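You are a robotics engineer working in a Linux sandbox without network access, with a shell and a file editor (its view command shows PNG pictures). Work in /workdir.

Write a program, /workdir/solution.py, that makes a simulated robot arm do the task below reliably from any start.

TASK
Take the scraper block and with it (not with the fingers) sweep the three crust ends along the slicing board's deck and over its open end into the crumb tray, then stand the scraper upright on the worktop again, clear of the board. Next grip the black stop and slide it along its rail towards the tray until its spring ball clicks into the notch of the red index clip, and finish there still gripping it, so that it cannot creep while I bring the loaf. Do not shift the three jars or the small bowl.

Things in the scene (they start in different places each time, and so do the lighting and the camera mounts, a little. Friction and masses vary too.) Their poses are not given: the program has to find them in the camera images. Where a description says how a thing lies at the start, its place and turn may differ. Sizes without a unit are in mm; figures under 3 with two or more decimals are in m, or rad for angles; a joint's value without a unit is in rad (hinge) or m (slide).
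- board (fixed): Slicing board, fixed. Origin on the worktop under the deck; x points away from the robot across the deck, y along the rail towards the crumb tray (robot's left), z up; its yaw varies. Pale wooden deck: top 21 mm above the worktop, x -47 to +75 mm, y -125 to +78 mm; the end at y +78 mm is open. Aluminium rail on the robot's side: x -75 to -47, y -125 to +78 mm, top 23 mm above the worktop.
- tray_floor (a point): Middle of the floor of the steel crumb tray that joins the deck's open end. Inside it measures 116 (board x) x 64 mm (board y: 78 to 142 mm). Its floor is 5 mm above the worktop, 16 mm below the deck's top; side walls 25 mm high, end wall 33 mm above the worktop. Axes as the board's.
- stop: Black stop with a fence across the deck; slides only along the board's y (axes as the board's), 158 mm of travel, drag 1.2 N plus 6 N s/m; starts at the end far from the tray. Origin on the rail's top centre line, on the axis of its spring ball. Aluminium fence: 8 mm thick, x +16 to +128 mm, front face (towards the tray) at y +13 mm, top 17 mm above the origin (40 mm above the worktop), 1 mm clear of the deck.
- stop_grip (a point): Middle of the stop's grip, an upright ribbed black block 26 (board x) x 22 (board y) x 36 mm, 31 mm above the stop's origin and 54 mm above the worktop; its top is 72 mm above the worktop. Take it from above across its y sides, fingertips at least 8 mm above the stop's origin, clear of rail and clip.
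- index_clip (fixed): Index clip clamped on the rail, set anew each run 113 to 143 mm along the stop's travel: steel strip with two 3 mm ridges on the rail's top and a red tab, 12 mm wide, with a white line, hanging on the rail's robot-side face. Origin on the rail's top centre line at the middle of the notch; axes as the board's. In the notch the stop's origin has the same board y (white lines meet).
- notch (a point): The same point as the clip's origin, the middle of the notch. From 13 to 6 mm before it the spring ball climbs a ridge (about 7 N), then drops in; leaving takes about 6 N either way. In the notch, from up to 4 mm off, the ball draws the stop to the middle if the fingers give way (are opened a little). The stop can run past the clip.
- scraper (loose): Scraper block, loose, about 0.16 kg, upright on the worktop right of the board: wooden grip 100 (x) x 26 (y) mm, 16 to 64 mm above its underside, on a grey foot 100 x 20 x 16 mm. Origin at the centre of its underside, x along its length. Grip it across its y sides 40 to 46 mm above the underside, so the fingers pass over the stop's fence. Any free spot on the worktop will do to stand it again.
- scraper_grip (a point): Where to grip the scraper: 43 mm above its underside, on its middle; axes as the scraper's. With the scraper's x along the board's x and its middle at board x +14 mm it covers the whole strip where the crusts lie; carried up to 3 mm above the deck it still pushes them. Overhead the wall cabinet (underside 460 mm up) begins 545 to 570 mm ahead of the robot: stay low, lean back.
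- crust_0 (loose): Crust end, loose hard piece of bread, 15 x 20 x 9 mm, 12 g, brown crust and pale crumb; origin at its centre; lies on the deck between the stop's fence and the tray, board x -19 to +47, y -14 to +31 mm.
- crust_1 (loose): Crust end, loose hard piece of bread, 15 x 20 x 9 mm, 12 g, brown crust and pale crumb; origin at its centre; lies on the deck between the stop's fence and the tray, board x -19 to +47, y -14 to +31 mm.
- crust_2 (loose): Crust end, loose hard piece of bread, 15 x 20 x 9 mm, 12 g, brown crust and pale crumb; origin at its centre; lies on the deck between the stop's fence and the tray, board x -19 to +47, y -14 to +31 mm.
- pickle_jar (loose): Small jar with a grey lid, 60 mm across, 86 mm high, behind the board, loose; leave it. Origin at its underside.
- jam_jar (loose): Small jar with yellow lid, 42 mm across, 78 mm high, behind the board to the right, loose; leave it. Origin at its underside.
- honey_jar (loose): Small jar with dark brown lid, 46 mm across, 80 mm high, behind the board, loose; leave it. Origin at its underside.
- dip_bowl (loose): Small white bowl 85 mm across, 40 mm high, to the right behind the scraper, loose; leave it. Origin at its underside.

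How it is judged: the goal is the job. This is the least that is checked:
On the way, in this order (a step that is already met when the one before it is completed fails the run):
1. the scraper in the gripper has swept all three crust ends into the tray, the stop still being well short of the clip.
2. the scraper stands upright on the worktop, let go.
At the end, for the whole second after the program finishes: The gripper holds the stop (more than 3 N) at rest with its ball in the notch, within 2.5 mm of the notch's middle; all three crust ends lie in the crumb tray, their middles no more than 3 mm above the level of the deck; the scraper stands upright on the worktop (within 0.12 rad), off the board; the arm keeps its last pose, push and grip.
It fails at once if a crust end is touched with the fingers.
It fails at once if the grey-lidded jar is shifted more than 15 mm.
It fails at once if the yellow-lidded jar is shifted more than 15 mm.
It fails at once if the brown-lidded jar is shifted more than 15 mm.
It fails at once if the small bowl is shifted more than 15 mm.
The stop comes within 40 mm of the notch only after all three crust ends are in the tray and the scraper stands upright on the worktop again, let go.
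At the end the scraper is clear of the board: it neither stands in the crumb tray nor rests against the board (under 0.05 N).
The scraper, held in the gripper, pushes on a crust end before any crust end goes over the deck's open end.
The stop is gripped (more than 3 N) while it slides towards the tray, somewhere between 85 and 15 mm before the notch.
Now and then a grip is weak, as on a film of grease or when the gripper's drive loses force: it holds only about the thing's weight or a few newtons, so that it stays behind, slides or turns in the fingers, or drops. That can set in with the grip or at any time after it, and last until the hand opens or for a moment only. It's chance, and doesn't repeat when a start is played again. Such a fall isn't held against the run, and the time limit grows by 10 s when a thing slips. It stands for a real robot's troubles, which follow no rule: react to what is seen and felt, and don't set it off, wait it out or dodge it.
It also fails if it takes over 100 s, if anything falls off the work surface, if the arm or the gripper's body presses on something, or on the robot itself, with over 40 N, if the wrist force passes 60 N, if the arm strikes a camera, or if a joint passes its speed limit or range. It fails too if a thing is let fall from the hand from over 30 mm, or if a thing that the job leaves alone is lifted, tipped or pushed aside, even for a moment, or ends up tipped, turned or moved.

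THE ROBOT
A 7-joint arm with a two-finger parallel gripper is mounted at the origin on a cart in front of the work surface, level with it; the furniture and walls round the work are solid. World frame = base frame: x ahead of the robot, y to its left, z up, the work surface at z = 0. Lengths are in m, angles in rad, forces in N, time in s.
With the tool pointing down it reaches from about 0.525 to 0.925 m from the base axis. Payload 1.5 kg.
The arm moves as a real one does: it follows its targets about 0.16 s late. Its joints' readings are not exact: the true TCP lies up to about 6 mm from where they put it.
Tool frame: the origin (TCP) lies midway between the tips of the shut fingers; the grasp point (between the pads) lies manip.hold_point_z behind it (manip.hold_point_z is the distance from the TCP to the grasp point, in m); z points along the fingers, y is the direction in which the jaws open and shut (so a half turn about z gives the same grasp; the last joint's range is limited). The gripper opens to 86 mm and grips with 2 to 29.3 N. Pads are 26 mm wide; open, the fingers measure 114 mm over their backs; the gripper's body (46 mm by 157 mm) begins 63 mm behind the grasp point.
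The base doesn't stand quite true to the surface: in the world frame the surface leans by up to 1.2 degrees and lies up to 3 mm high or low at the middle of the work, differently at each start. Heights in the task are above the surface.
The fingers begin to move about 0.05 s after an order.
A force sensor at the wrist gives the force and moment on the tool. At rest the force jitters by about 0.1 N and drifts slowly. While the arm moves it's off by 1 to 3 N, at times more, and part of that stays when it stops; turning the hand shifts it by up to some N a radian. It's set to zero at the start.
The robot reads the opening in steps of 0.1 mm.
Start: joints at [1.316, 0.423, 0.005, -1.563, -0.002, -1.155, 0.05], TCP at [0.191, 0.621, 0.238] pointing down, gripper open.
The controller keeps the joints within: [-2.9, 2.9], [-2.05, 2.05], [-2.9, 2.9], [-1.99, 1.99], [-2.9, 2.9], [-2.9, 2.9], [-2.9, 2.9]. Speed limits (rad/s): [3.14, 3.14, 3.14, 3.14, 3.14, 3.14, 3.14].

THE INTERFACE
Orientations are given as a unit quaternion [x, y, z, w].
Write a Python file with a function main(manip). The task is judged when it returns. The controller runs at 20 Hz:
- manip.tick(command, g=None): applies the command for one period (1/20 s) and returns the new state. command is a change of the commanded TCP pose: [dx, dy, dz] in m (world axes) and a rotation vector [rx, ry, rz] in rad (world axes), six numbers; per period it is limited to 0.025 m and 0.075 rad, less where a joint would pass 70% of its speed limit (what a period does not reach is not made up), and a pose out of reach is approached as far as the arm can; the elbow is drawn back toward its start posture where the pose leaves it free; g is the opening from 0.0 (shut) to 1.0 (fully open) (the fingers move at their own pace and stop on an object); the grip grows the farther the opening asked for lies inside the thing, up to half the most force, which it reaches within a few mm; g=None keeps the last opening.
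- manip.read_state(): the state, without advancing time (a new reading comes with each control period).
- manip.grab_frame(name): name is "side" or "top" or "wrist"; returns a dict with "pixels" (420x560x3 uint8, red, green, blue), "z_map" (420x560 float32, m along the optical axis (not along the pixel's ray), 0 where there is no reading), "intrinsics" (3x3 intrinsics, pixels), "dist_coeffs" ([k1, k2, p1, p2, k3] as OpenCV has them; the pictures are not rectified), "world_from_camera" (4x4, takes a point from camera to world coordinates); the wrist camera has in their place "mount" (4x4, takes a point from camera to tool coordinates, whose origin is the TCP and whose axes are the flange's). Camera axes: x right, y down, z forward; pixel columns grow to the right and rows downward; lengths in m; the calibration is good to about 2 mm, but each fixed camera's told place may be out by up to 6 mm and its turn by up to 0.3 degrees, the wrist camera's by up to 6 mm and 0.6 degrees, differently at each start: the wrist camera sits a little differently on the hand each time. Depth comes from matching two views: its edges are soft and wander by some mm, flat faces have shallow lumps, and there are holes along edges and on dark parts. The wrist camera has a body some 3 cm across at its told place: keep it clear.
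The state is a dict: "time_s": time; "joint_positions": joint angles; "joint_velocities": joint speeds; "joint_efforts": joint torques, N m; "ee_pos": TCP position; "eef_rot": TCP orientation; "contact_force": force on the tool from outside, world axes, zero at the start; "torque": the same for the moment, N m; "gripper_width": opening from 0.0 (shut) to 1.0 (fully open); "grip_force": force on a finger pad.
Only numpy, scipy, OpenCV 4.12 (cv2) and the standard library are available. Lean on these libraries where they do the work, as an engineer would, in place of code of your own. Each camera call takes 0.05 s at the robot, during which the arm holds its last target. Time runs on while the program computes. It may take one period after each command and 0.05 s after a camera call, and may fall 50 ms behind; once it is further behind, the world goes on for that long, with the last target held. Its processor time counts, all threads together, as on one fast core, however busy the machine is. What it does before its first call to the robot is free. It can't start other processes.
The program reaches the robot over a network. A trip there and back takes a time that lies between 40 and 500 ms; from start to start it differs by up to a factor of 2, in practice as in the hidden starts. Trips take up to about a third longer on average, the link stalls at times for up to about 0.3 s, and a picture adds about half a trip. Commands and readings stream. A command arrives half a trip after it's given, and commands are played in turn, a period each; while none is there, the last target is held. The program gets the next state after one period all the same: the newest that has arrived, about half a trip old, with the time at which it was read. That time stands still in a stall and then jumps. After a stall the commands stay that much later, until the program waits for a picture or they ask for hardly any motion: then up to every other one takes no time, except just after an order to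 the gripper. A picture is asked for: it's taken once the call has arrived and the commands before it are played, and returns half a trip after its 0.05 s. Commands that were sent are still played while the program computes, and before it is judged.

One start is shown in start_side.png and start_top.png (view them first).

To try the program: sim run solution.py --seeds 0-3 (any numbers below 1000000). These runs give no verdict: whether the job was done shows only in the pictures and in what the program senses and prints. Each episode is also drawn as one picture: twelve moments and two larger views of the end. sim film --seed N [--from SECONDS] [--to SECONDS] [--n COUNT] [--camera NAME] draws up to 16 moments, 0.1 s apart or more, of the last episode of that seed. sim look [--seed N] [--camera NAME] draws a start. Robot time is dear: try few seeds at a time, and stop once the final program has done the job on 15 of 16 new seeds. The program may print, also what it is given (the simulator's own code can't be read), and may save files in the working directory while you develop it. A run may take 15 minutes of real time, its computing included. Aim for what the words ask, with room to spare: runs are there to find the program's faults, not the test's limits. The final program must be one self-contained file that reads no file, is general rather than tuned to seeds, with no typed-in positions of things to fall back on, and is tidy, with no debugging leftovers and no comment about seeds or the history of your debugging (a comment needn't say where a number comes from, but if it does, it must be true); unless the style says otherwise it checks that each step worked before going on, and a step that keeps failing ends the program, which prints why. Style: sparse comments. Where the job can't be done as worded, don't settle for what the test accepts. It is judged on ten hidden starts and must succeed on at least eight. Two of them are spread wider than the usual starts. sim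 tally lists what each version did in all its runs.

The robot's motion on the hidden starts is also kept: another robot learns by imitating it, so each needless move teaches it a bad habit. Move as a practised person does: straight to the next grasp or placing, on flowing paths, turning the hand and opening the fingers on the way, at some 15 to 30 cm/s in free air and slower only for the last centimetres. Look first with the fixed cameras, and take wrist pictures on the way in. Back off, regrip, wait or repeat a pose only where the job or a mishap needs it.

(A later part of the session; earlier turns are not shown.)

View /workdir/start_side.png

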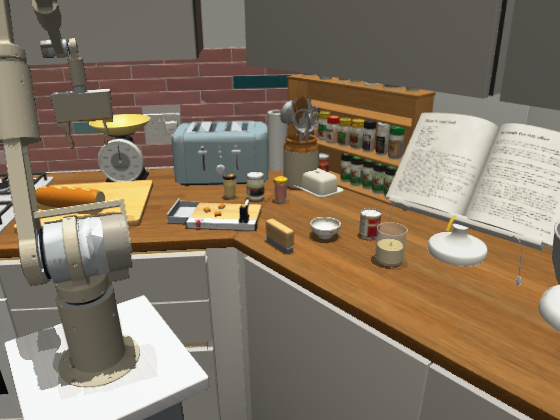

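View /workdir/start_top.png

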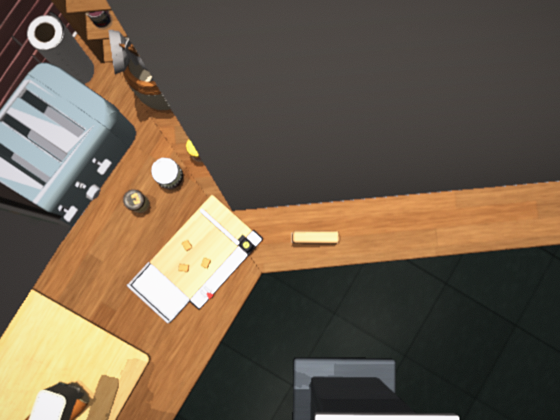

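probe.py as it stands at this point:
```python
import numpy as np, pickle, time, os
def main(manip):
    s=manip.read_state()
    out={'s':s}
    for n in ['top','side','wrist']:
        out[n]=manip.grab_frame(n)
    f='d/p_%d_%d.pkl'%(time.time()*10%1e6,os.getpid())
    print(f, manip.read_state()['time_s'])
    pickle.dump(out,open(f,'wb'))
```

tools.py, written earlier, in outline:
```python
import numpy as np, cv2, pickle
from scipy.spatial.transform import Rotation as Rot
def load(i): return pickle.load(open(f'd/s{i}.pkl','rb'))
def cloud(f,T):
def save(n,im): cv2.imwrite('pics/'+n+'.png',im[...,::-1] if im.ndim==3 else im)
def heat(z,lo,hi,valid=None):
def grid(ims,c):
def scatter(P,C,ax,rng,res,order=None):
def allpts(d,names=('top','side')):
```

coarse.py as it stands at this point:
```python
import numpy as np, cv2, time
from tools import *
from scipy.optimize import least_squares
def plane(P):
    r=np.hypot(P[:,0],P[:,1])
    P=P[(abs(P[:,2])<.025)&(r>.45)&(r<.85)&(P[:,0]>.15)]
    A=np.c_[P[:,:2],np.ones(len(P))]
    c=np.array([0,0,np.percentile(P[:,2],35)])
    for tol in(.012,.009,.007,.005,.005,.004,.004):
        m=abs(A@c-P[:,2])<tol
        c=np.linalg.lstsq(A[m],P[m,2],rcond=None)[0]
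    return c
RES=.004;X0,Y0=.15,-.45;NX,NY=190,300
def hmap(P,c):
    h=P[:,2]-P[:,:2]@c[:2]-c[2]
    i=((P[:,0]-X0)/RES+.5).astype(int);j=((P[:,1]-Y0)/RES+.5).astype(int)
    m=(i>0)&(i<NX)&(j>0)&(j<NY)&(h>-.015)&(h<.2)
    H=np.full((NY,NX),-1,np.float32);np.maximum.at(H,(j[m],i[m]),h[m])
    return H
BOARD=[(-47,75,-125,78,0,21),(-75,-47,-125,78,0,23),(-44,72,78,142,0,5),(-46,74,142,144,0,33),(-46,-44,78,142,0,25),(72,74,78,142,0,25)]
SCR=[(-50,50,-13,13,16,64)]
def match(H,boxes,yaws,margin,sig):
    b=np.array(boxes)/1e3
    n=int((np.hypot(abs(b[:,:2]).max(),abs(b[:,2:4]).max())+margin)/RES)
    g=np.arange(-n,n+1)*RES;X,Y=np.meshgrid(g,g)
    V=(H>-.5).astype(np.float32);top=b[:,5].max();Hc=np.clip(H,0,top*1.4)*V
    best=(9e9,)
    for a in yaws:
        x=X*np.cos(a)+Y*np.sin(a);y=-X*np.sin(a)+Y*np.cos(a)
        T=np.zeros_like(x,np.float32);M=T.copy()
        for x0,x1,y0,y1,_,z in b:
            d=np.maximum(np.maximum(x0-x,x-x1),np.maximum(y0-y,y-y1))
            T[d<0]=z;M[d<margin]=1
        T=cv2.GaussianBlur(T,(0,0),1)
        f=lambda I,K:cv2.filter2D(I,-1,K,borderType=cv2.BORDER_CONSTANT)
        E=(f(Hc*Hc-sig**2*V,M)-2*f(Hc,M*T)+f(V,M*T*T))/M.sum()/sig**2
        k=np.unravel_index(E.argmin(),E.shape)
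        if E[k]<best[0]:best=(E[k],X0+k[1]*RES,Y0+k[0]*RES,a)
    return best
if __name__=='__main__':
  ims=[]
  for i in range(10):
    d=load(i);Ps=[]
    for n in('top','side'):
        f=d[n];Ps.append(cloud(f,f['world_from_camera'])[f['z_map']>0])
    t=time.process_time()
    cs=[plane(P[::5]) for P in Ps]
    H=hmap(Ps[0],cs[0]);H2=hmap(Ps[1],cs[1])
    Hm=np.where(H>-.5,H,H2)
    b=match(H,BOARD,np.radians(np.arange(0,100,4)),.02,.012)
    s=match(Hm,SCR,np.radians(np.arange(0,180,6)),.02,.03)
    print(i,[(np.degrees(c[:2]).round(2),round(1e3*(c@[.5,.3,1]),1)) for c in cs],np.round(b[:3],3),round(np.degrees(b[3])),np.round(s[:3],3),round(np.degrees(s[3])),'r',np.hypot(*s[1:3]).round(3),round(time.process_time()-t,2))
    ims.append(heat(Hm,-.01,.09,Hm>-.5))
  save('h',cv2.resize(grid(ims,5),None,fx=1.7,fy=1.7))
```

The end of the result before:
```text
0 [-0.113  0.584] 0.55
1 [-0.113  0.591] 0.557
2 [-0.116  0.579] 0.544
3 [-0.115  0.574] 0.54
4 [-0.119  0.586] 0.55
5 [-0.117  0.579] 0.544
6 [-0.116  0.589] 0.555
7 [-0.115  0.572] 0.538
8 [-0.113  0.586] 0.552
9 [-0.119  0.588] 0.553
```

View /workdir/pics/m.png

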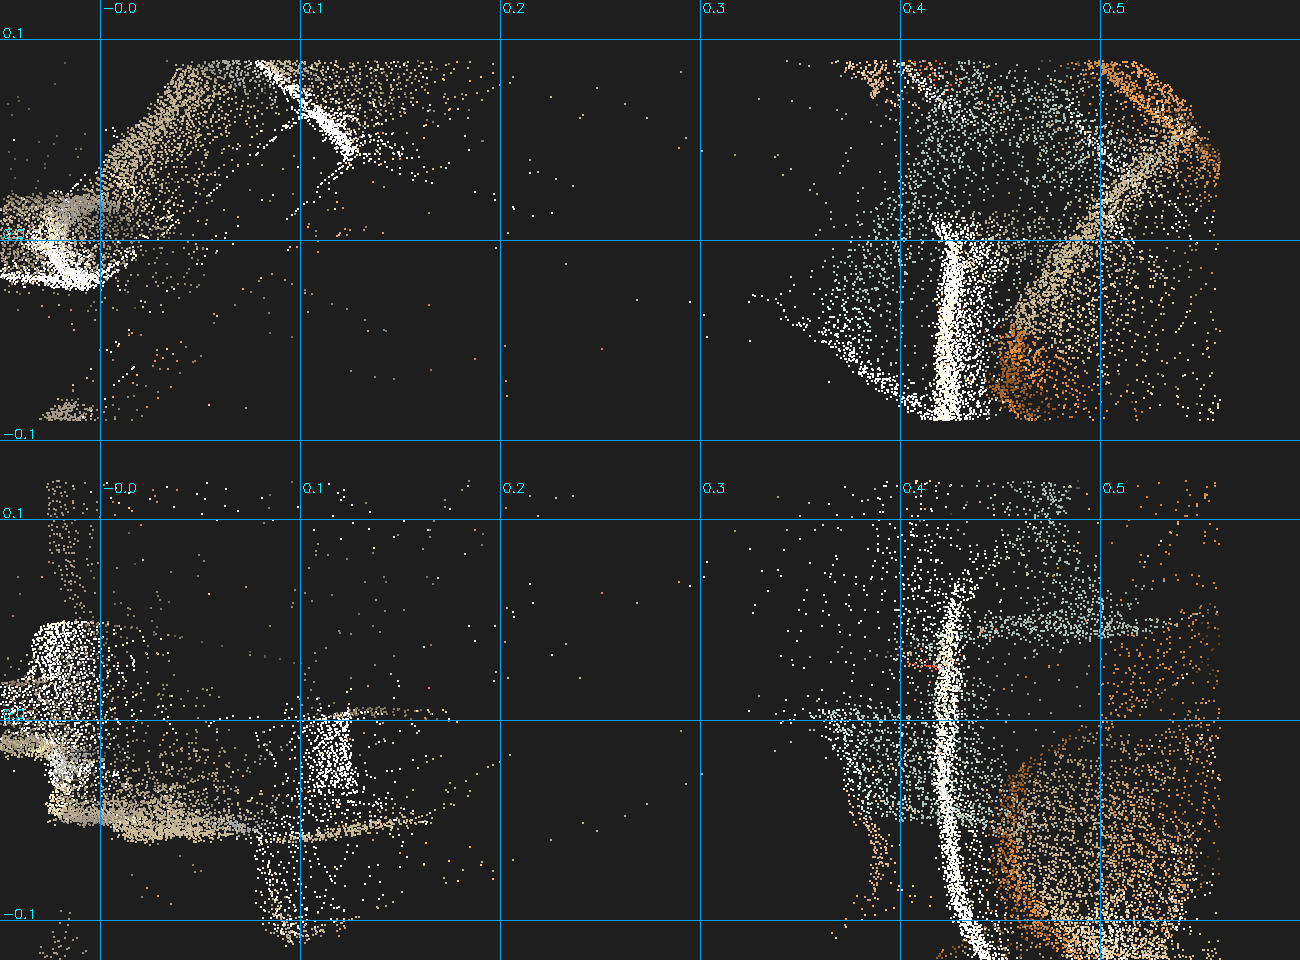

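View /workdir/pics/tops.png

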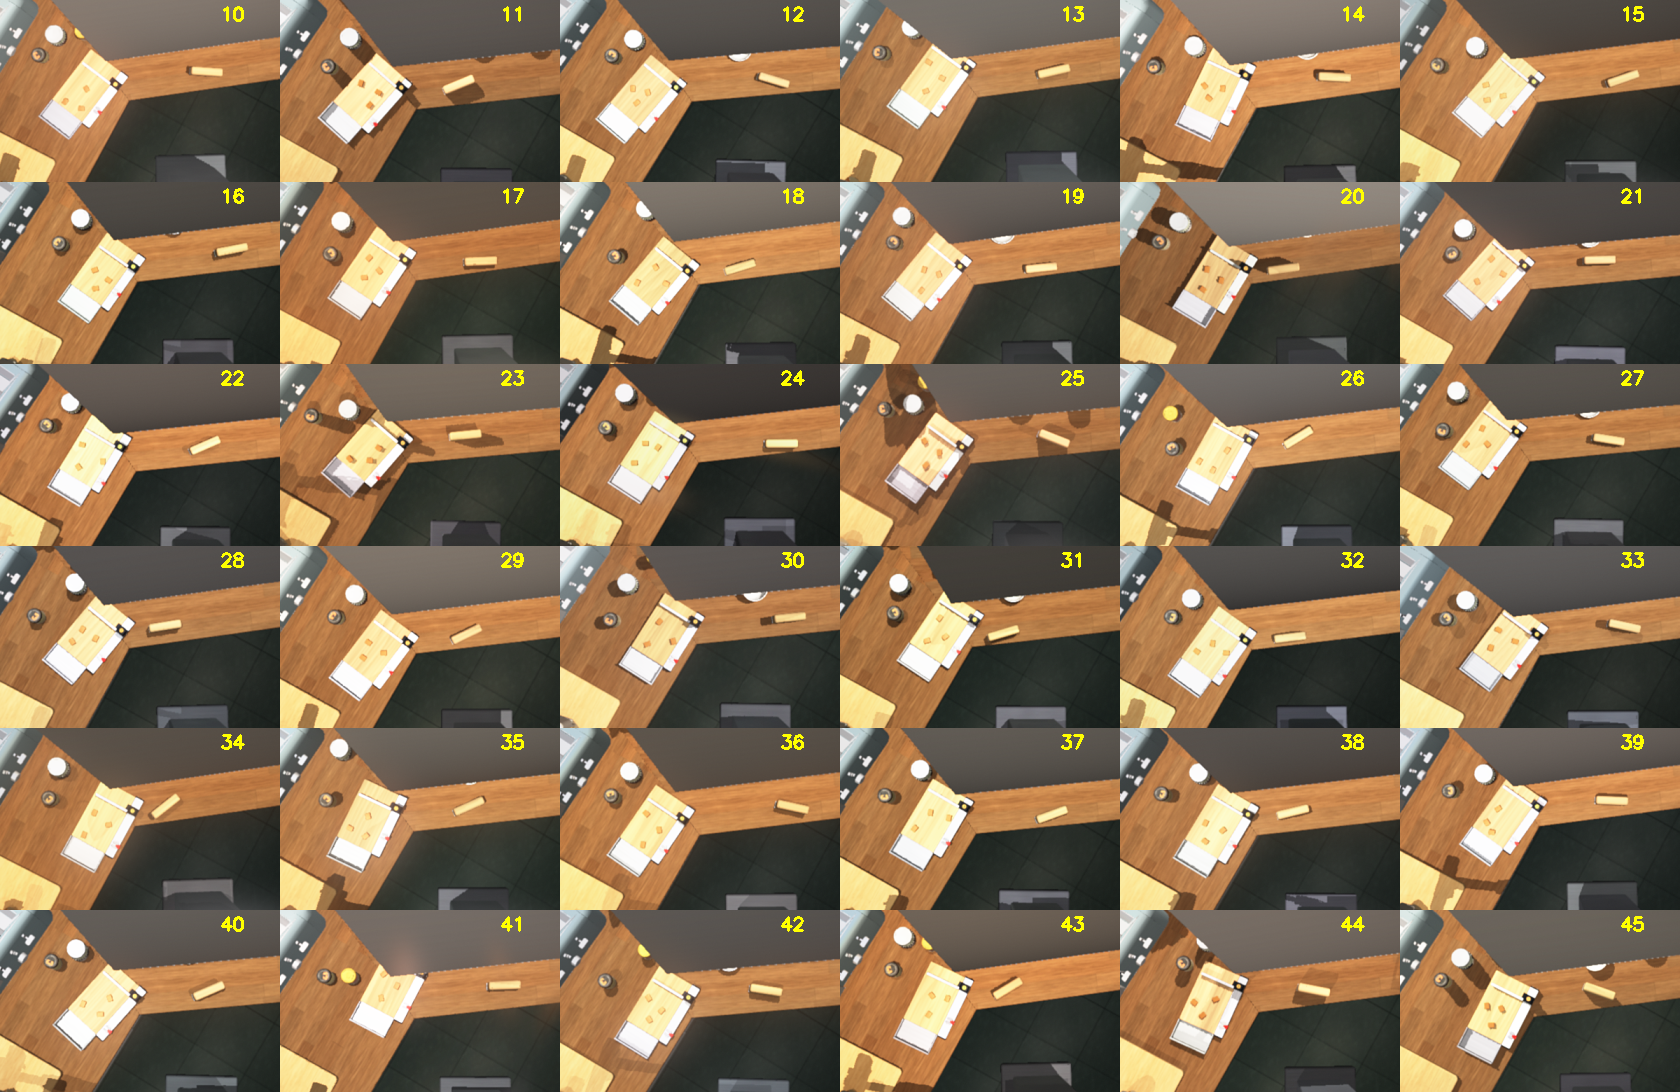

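```bash
cd /workdir; rm pics/look_*; for s in 41 20 25 34; do f=$(sim run probe.py --seeds $s-$s | grep -o 'd/p_[0-9_]*.pkl'); mv $f d/s$s.pkl; done
sed -i 's/for i in range(10):/for i in [41,20,25,34]:/' coarse.py; python3 coarse.py
python3 - <<'E'
from tools import *
log,pics=pickle.load(open('d/ex.pkl','rb'))
Ps=[];Cs=[]
for k in ['scr_side','scr_top','deck_side','shut_side','open_side']:
    f,a,b=pics[k];P=cloud(f,f['world_from_camera']);ok=f['z_map']>0
    fr,_,_=fk(b['joint_positions']);o,R=fr[4]
    L=(P[ok]-o)@R;m=(abs(L[:,0])<.09)&(abs(L[:,1])<.12)&(L[:,2]>-.55)&(L[:,2]<.08)
    Ps.append(L[m]);Cs.append(f['pixels'][ok][m])
P=np.vstack(Ps);C=np.clip(np.vstack(Cs)*1.5,0,255).astype(np.uint8)
save('m',np.vstack([scatter(P,C,([0,0,1],[1,0,0]),((-.55,.1),(-.12,.12)),.0005),scatter(P,C,([0,0,1],[0,1,0]),((-.55,.1),(-.12,.12)),.0005)]))
d=load(41);save('w',np.hstack([d['top']['pixels'],d['side']['pixels'],d['wrist']['pixels']]))
E
```

View /workdir/pics/m.png

View /workdir/pics/w.png

```text
41 [(array([-0.05, -0.96]), np.float64(4.6)), (array([ 0.26, -1.16]), np.float64(1.8))] [-0.582  0.534  0.358] 60 [-0.86   0.558  0.002] 96 r 0.558 0.44
20 [(array([ 0.5, -0.9]), np.float64(4.2)), (array([ 0.83, -0.83]), np.float64(-5.1))] [-0.64   0.466  0.386] 56 [-0.856  0.502  0.174] 96 r 0.531 0.45
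25 [(array([-0.9 , -0.31]), np.float64(-6.8)), (array([-0.76, -0.15]), np.float64(6.8))] [-0.616  0.47   0.406] 56 [-0.92   0.538  0.018] 72 r 0.538 0.43
34 [(array([-0.2,  0. ]), np.float64(2.4)), (array([-0.48,  0.23]), np.float64(-4.7))] [-0.589  0.462  0.378] 56 [-0.897  0.514  0.178] 126 r 0.544 0.44
```

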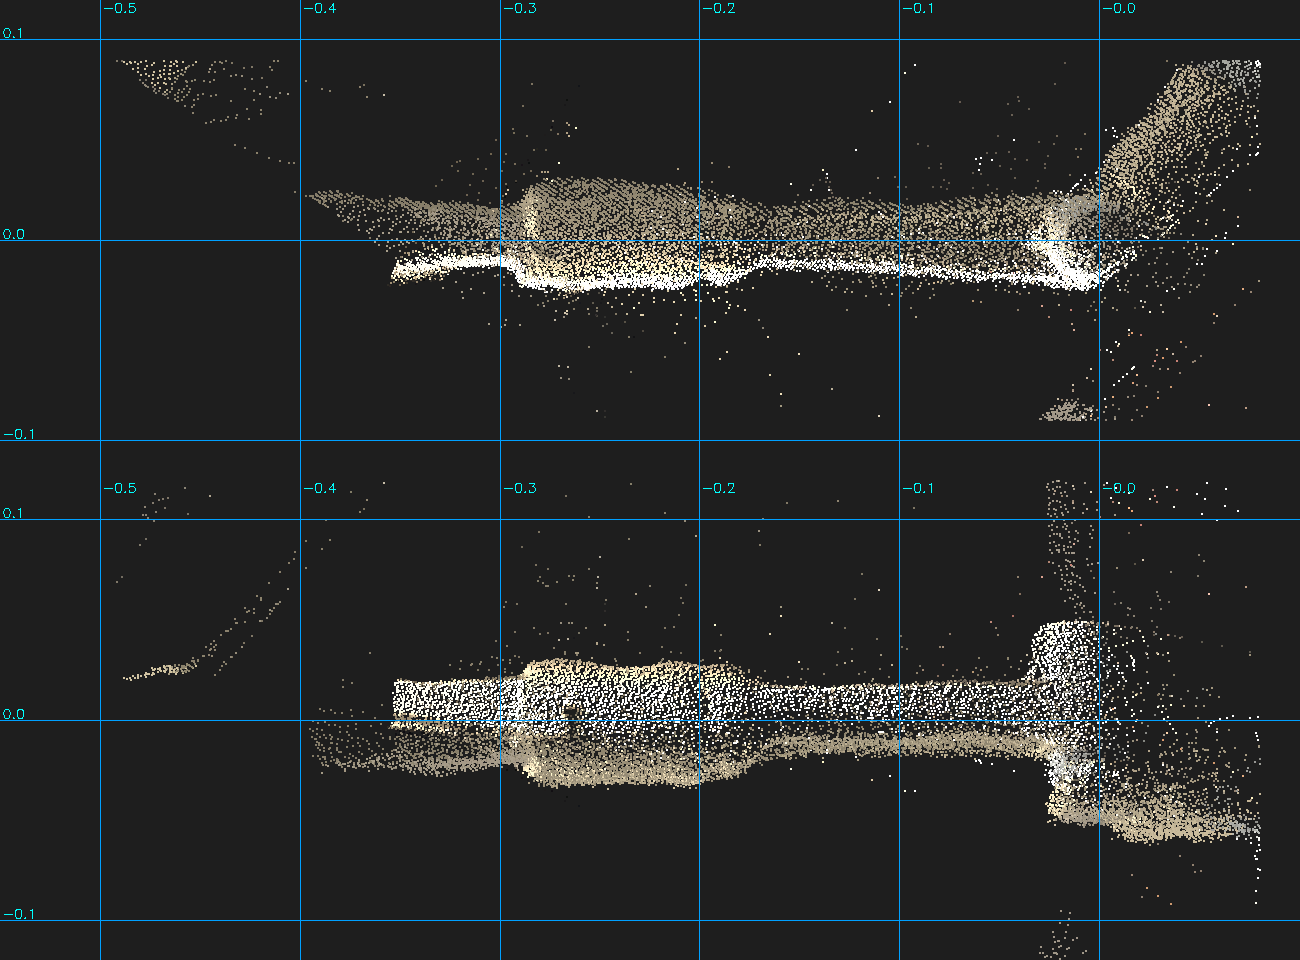

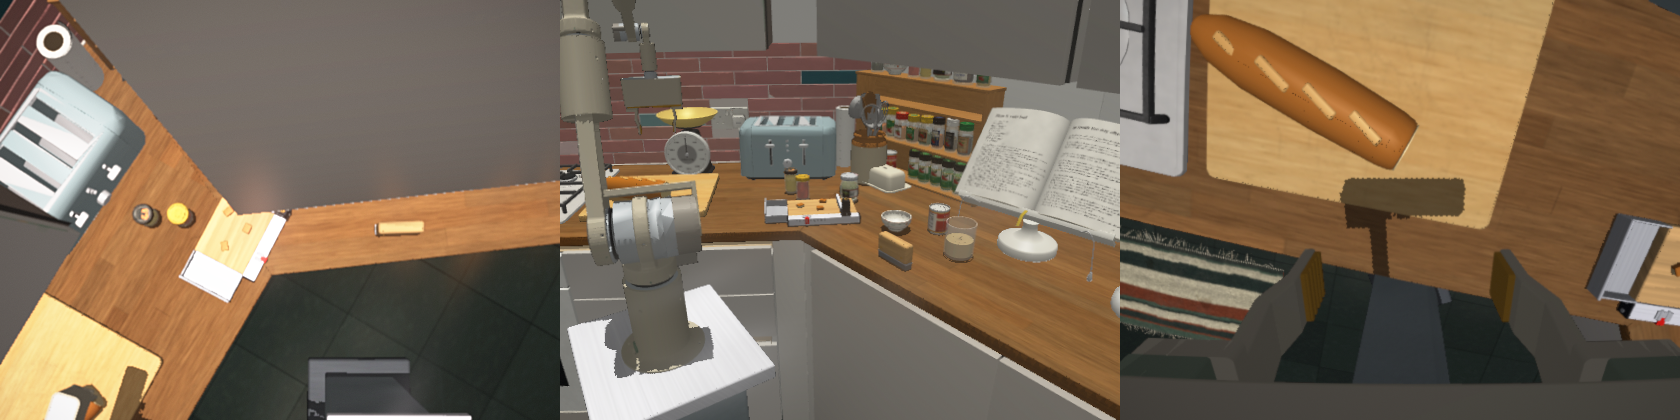

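```bash
cd /workdir; cat > clear.py <<'E'
from tools import *
from scipy.optimize import least_squares
def ik(p,R):
    q0=np.array([np.arctan2(p[1],p[0]),.5,0,-1.7,0,-.9,-.3])
    def r(q):
        _,pp,RR=fk(q);return np.r_[(pp-p)*100,Rot.from_matrix(RR@R.T).as_rotvec()*30,q[2]*.05]
    s=least_squares(r,q0,bounds=([-2.9,-2,-2.9,-1.99,-2.9,-2.9,-2.9],[2.9,2,2.9,1.99,2.9,2.9,2.9]));return s.x,np.linalg.norm(s.fun[:3])*10
def clear(q):
    fr,_,_=fk(q);o,R=fr[4]
    S=[(o-R[:,2]*t,.023 if t<.16 else .032) for t in np.arange(0,.35,.01)]+[(o+R[:,1]*t,.028) for t in(-.04,-.02,.03)]
    out=[]
    for c,r in S:
        d1=.578-.115*c[1]-c[0]; d2=(c[:2]-[.543,.312])@[-.62,.785]; d3=.455-c[2]
        out.append(np.linalg.norm(np.maximum([max(d1,d2),d3],0))-r)
    return min(out)*1e3
def hand(yaw,lean): return (Rot.from_euler('ZY',[yaw,-lean],degrees=True)*Rot.from_euler('x',np.pi)).as_matrix()
if __name__=='__main__':
 for bx,by,a in[(.434,.41,64),(.462,.378,56),(.482,.418,48),(.518,.358,60),(.534,.358,60),(.54,.35,48),(.55,.33,60)]:
  Rb=Rot.from_euler('z',a,degrees=True).as_matrix();B=lambda *v:Rb@np.array(v)/1e3+[bx,by,0]
  for lean in(0,8,15,22):
    row=[]
    for v in[(-61,-105,115),(14,-52,115),(14,-100,85),(14,80,54),(-61,-105,95),(-61,35,43)]:
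        q,e=ik(B(*v),hand(a,lean));row.append('%4.0f/%5.2f/%2.0f'%(clear(q),q[2],e))
    print(bx,by,a,lean,' '.join(row))
 for x,y,a in[(.558,0,96),(.575,.1,110),(.49,.186,96),(.518,-.014,96),(.514,.178,126),(.538,.018,72),(.51,.094,90)]:
  for lean in(0,15):
    print(x,y,a,lean,['%4.0f/%5.2f/%2.0f q7 %.2f'%(clear(q),q[2],e,q[6]) for q,e in[ik(np.array([x,y,z]),hand(a,lean)) for z in(.11,.03)]])
E
python3 clear.py
```

```text
0.434 0.41 64 0   48/-0.00/ 0   91/ 0.00/ 0   76/ 0.00/ 0  217/-0.00/ 0   66/-0.00/ 0  180/-0.10/ 0
0.434 0.41 64 8   63/-0.00/ 0   79/-0.00/ 0   75/ 0.00/ 0  211/-0.00/ 0   79/-0.00/ 0  200/-0.53/ 0
0.434 0.41 64 15   81/-0.00/ 0   83/ 0.00/ 0   84/ 0.00/ 0  208/-0.15/ 0   96/-0.00/ 0  190/-1.06/ 0
0.434 0.41 64 22   88/-0.08/ 0  104/ 0.00/ 0   93/ 0.00/ 0  228/-0.48/ 0   96/-0.13/ 0  181/-1.41/14
0.462 0.378 56 0   44/-0.00/ 0   56/ 0.00/ 0   49/ 0.00/ 0  186/-0.00/ 0   63/-0.00/ 0  166/-0.09/ 0
0.462 0.378 56 8   60/-0.00/ 0   55/-0.00/ 0   63/ 0.00/ 0  183/-0.00/ 0   77/-0.00/ 0  188/-0.53/ 0
0.462 0.378 56 15   80/-0.00/ 0   74/ 0.00/ 0   77/ 0.00/ 0  189/-0.11/ 0   95/-0.01/ 0  178/-1.09/ 0
0.462 0.378 56 22   83/-0.27/ 0   97/-0.00/ 0   88/ 0.00/ 0  211/-0.44/ 0   91/-0.31/ 0  171/-1.42/15
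0.482 0.418 48 0   41/-0.00/ 0   66/ 0.00/ 0   47/ 0.00/ 0  178/-0.00/ 0   60/-0.00/ 0  169/-0.00/ 0
0.482 0.418 48 8   57/-0.00/ 0   63/ 0.00/ 0   57/ 0.00/ 0  190/-0.00/ 0   74/-0.00/ 0  172/-0.00/ 0
0.482 0.418 48 15   79/-0.00/ 0   65/-0.00/ 0   75/ 0.00/ 0  200/-0.00/ 0   94/-0.00/ 0  197/-0.37/ 0
0.482 0.418 48 22  100/-0.16/ 0   88/-0.00/ 0   93/-0.00/ 0  204/-0.00/ 0  107/-0.20/ 0  194/-0.79/ 0
0.518 0.358 60 0   17/ 0.00/ 0   29/ 0.00/ 0   15/ 0.00/ 0  142/-0.00/ 0   29/ 0.00/ 0  132/-0.00/ 0
0.518 0.358 60 8   27/ 0.00/ 0   30/ 0.00/ 0   25/ 0.00/ 0  143/-0.00/ 0   40/ 0.00/ 0  147/-0.09/ 0
0.518 0.358 60 15   37/ 0.00/ 0   42/ 0.00/ 0   35/ 0.00/ 0  151/-0.00/ 0   51/ 0.00/ 0  152/-0.40/ 0
0.518 0.358 60 22   42/ 0.00/ 0   49/ 0.00/ 0   46/ 0.00/ 0  172/-0.09/ 0   59/ 0.00/ 0  144/-0.85/ 0
0.534 0.358 60 0    7/ 0.00/ 0   20/ 0.00/ 0    7/ 0.00/ 0  132/-0.00/ 0   20/ 0.00/ 0  124/-0.00/ 0
0.534 0.358 60 8   18/ 0.00/ 0   20/ 0.00/ 0   16/ 0.00/ 0  137/-0.00/ 0   30/ 0.00/ 0  138/-0.00/ 0
0.534 0.358 60 15   29/ 0.00/ 0   32/ 0.00/ 0   26/ 0.00/ 0  141/-0.00/ 0   41/ 0.00/ 0  148/-0.22/ 0
0.534 0.358 60 22   37/ 0.00/ 0   43/ 0.00/ 0   37/ 0.00/ 0  162/-0.00/ 0   52/ 0.00/ 0  139/-0.55/ 0
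0.54 0.35 48 0   18/-0.00/ 0   10/ 0.00/ 0   10/ 0.00/ 0  122/-0.00/ 0   31/-0.00/ 0  124/-0.00/ 0
0.54 0.35 48 8   34/-0.00/ 0   24/ 0.00/ 0   23/ 0.00/ 0  131/-0.00/ 0   47/-0.00/ 0  141/-0.00/ 0
0.54 0.35 48 15   47/ 0.00/ 0   41/ 0.00/ 0   38/ 0.00/ 0  139/-0.00/ 0   63/-0.00/ 0  160/-0.29/ 0
0.54 0.35 48 22   56/ 0.00/ 0   56/-0.00/ 0   53/ 0.00/ 0  159/-0.00/ 0   72/ 0.00/ 0  150/-0.67/ 0
0.55 0.33 60 0   -1/ 0.00/ 0    1/ 0.00/ 0   -0/ 0.00/ 0  114/-0.00/ 0   12/ 0.00/ 0  117/-0.00/ 0
0.55 0.33 60 8    9/ 0.00/ 0   12/ 0.00/ 0    8/ 0.00/ 0  119/-0.00/ 0   21/ 0.00/ 0  131/-0.00/ 0
0.55 0.33 60 15   20/ 0.00/ 0   23/ 0.00/ 0   18/ 0.00/ 0  134/-0.00/ 0   32/ 0.00/ 0  137/-0.21/ 0
0.55 0.33 60 22   31/ 0.00/ 0   35/ 0.00/ 0   28/ 0.00/ 0  148/-0.00/ 0   43/ 0.00/ 0  130/-0.52/ 0
0.558 0 96 0 ['  41/-0.00/ 0 q7 -1.62', '  85/-0.00/ 0 q7 -1.62']
0.558 0 96 15 ['  35/ 0.00/ 0 q7 -1.96', '  77/ 0.00/ 0 q7 -2.03']
0.575 0.1 110 0 ['  27/ 0.00/ 0 q7 -1.69', '  70/ 0.00/ 0 q7 -1.69']
0.575 0.1 110 15 ['  11/ 0.00/ 0 q7 -2.01', '  47/ 0.00/ 0 q7 -2.07']
0.49 0.186 96 0 ['  68/-0.00/ 0 q7 -1.25', ' 125/-0.16/ 0 q7 -1.37']
0.49 0.186 96 15 ['  59/-0.03/ 0 q7 -1.67', ' 113/-0.19/ 0 q7 -1.87']
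0.518 -0.014 96 0 ['  61/-0.05/ 0 q7 -1.66', ' 108/-0.24/ 0 q7 -1.82']
0.518 -0.014 96 15 ['  45/-0.00/ 0 q7 -2.00', ' 104/-0.00/ 0 q7 -2.08']
0.514 0.178 126 0 ['  54/-0.00/ 0 q7 -1.81', ' 109/-0.00/ 0 q7 -1.81']
0.514 0.178 126 15 ['  35/ 0.00/ 0 q7 -2.12', '  77/ 0.00/ 0 q7 -2.18']
0.538 0.018 72 0 ['  51/-0.00/ 0 q7 -1.17', '  98/-0.00/ 0 q7 -1.17']
0.538 0.018 72 15 ['  48/-0.00/ 0 q7 -1.56', ' 106/-0.08/ 0 q7 -1.72']
0.51 0.094 90 0 ['  62/-0.04/ 0 q7 -1.35', ' 112/-0.24/ 0 q7 -1.50']
0.51 0.094 90 15 ['  51/-0.03/ 0 q7 -1.74', ' 106/-0.20/ 0 q7 -1.94']
```

```bash
cd /workdir; python3 - <<'E'
from tools import *
log,pics=pickle.load(open('d/ex.pkl','rb'))
def T_of(s):
    T=np.eye(4);T[:3,:3]=Rot.from_quat(s['eef_rot']).as_matrix();T[:3,3]=s['ee_pos'];return T
from coarse import plane
ims=[]
for k in ['board_wrist','stop_wrist','scr_wrist']:
    f,a,b=pics[k];M=f['mount'].copy();M[:3,3]+=[.0025,.0045,0]
    P=cloud(f,T_of(b)@M);ok=f['z_map']>0.0;P=P[ok];C=f['pixels'][ok]
    c=plane(P[::5]);print(np.degrees(c[:2]),c@[.5,.3,1]);h=P[:,2]-P[:,:2]@c[:2]-c[2]
    o,a=([.434,.41,0],64) if k!='scr_wrist' else([.518,-.014,0],96)
    L=(P-o)@Rot.from_euler('z',a,degrees=True).as_matrix();L[:,2]=h
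    m=(h>-.01)&(h<.078)
    H=heat(h[m][:,None],-.004,.045 if k!='scr_wrist' else .07)[:,0]
    ims+=[scatter(L[m],c_,([0,-1,0],[1,0,0]),((-.17,.15),(-.1,.1)),.0005,h[m]) for c_ in(C[m],H)]
save('m',grid(ims,2))
save('w',np.vstack([cv2.resize(pics['stop_wrist'][0]['pixels'][30:290,0:380],None,fx=3.5,fy=3.5,interpolation=cv2.INTER_CUBIC)]))
E
```

View /workdir/pics/m.png

View /workdir/pics/w.png

```text
[-1.65867565 -0.67372426] -0.0016717268088491909
[-2.10322192 -0.57909987] -0.001174767410606594
[-1.60533524 -0.33986551] -0.0029412897974227335
```

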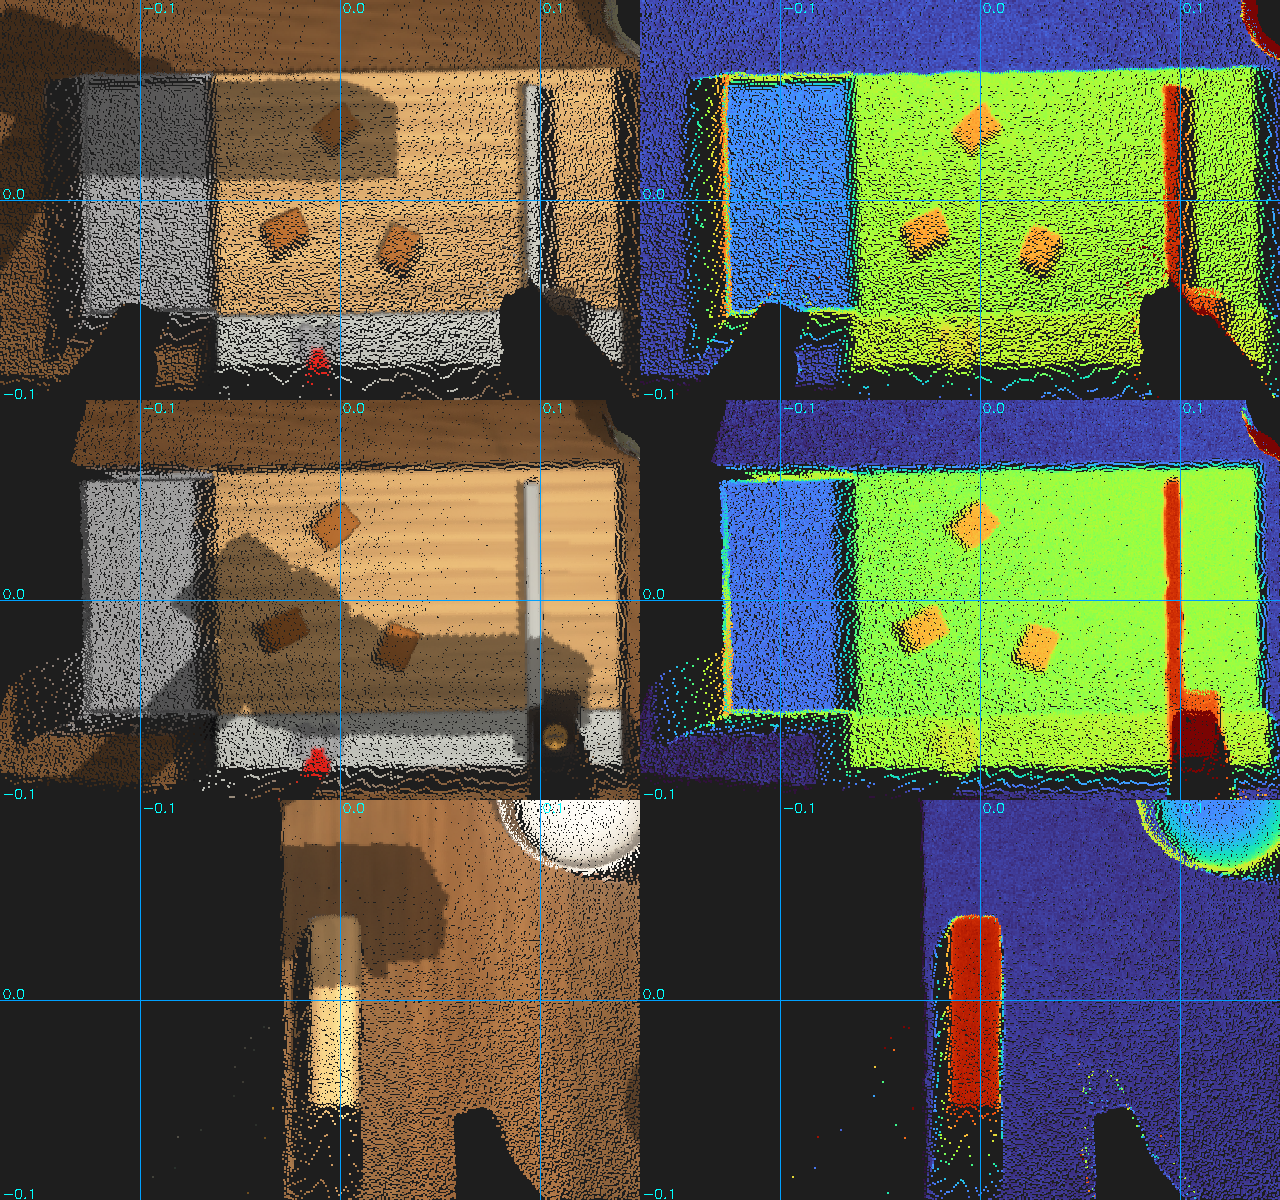

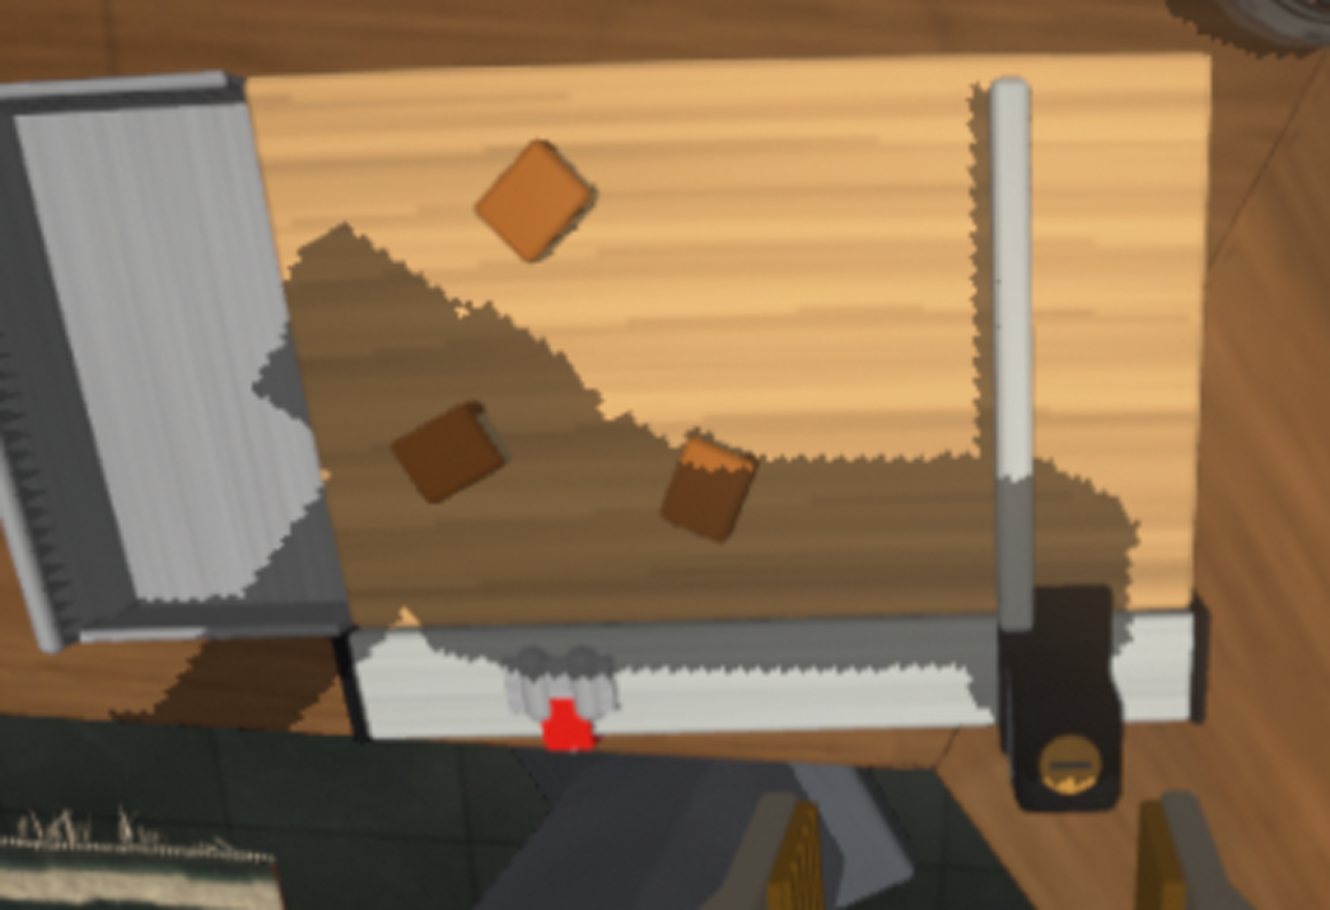

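```bash
cd /workdir; cat > pads.py <<'E'
from tools import *
import itertools
from scipy.optimize import least_squares
np.set_printoptions(precision=2,suppress=True,linewidth=200)
ims=[]
for i in list(range(10))+[20,25,34,41]:
    f=load(i)['wrist'];M=f['mount'];im=f['pixels'].astype(np.float32)+1;z=f['z_map']
    near=((z>0)&(z<.2)).astype(np.uint8)
    grey=np.median(im[near>0],0);im=im/grey
    sat=1-im[...,2]/im[...,1]
    m=(sat>.42)&(cv2.morphologyEx(near,cv2.MORPH_CLOSE,np.ones((5,5)))>0)
    n,lab,st,cen=cv2.connectedComponentsWithStats(m.astype(np.uint8))
    k=1+np.argsort(-st[1:,4])[:2];k=k[np.argsort(cen[k,0])]
    def sil(t,s):
        c=np.array(list(itertools.product((-.013,.013),(s*.043,s*.046),(-.023,0))))
        c=(c-M[:3,3]-t)@M[:3,:3]
        uv=cv2.projectPoints(c,np.zeros(3),np.zeros(3),f['intrinsics'],f['dist_coeffs'])[0].astype(np.float32)
        h=cv2.convexHull(uv);mo=cv2.moments(h);return np.array([mo['m10'],mo['m01']])/mo['m00'],h,mo['m00']
    r=least_squares(lambda t:np.r_[sil(t/1e3,-1)[0]-cen[k[0]],sil(t/1e3,1)[0]-cen[k[1]]],np.ones(3),diff_step=.05)
    P=cloud(f,M)*1e3+r.x
    er=lambda j:P[(cv2.erode((lab==j).astype(np.uint8),np.ones((5,5)))>0)&(z>0)]
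    body=np.median(P[400:415,230:330].reshape(-1,3),0)
    print(i,r.x,r.fun,st[k,4],round(sil(r.x/1e3,-1)[2]),np.median(er(k[0]),0),np.median(er(k[1]),0),body)
    v=cv2.resize(np.clip(f['pixels']*1.6,0,255).astype(np.uint8),None,fx=5,fy=5,interpolation=cv2.INTER_CUBIC)
    for s in(-1,1):cv2.polylines(v,[(sil(r.x/1e3,s)[1]*5+2).astype(np.int32)],True,(0,255,255))
    ims.append(np.hstack([v[1250:1680,830:1030],v[1250:1680,1760:1960]]))
save('w',grid(ims[:8],4))
E
python3 pads.py
```

View /workdir/pics/w.png

```text
0 [ 3.94 -1.17  1.86] [ 0.01 -1.1   0.02  1.1 ] [ 951 1091] 1171 [  2.63 -43.13 -17.97] [  3.    43.26 -16.09] [ 21.58  -4.35 -84.2 ]
1 [3.21 4.74 0.95] [ 0.   -0.27  0.    0.27] [1049  984] 1255 [  3.19 -43.07 -17.57] [  3.54  42.9  -17.61] [ 21.99   1.58 -85.91]
2 [ 5.16 -0.22 -0.23] [-0.01  0.83 -0.01 -0.83] [ 984 1018] 1136 [  2.72 -43.64 -15.37] [  2.63  43.12 -16.98] [ 21.34  -3.55 -85.2 ]
3 [0.35 0.54 2.26] [ 0.01 -0.79  0.01  0.79] [1005 1121] 1234 [  3.49 -42.94 -18.49] [  3.69  43.   -16.95] [ 22.07  -2.57 -86.72]
4 [-0.06  0.62 -4.63] [ 0.01 -0.67  0.01  0.67] [906 985] 1098 [  3.12 -43.11 -17.66] [  3.36  43.08 -17.1 ] [ 22.    -2.51 -93.89]
5 [-3.18 -0.68 -2.61] [-0.    0.14 -0.   -0.14] [ 918 1063] 1136 [  3.54 -43.01 -17.89] [  3.07  42.84 -17.58] [ 22.02  -3.77 -94.09]
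6 [ 0.69 -1.11  4.4 ] [ 0.01 -0.85  0.01  0.85] [1043 1200] 1250 [  3.38 -43.03 -17.93] [  4.03  42.86 -17.23] [ 21.95  -4.24 -84.2 ]
7 [1.09 2.31 1.29] [ 0.   -0.42  0.01  0.42] [1056 1074] 1237 [  2.77 -43.21 -17.25] [  3.96  42.77 -18.22] [ 22.38  -0.84 -87.35]
8 [2.3  2.8  1.39] [-0.    0.38 -0.   -0.38] [1026 1058] 1239 [  2.89 -43.27 -16.75] [  3.24  43.02 -17.37] [ 21.65  -0.36 -85.92]
9 [ 0.66 -1.74  1.38] [-0.    0.05 -0.   -0.05] [ 983 1127] 1173 [  2.72 -43.34 -16.59] [  2.96  43.02 -16.57] [ 20.88  -4.89 -86.55]
20 [0.56 0.46 2.03] [ 0.   -0.36  0.    0.36] [ 999 1101] 1226 [  2.7  -43.29 -17.43] [  3.62  42.98 -17.31] [ 22.19  -2.67 -86.89]
25 [3.57 4.41 0.51] [ 0.01 -0.97  0.01  0.97] [1027 1008] 1237 [  2.28 -43.08 -17.59] [  3.94  42.94 -17.88] [ 21.39   1.23 -85.66]
34 [4.46 3.11 1.1 ] [ 0.   -0.16  0.    0.16] [1007 1027] 1222 [  3.14 -43.13 -17.3 ] [  3.31  43.08 -17.22] [ 21.65  -0.09 -84.66]
41 [-2.51  0.83  4.07] [-0.   0.1 -0.  -0.1] [1066 1175] 1301 [  2.92 -43.28 -16.88] [  3.14  42.99 -17.03] [ 22.27  -2.25 -87.05]
```

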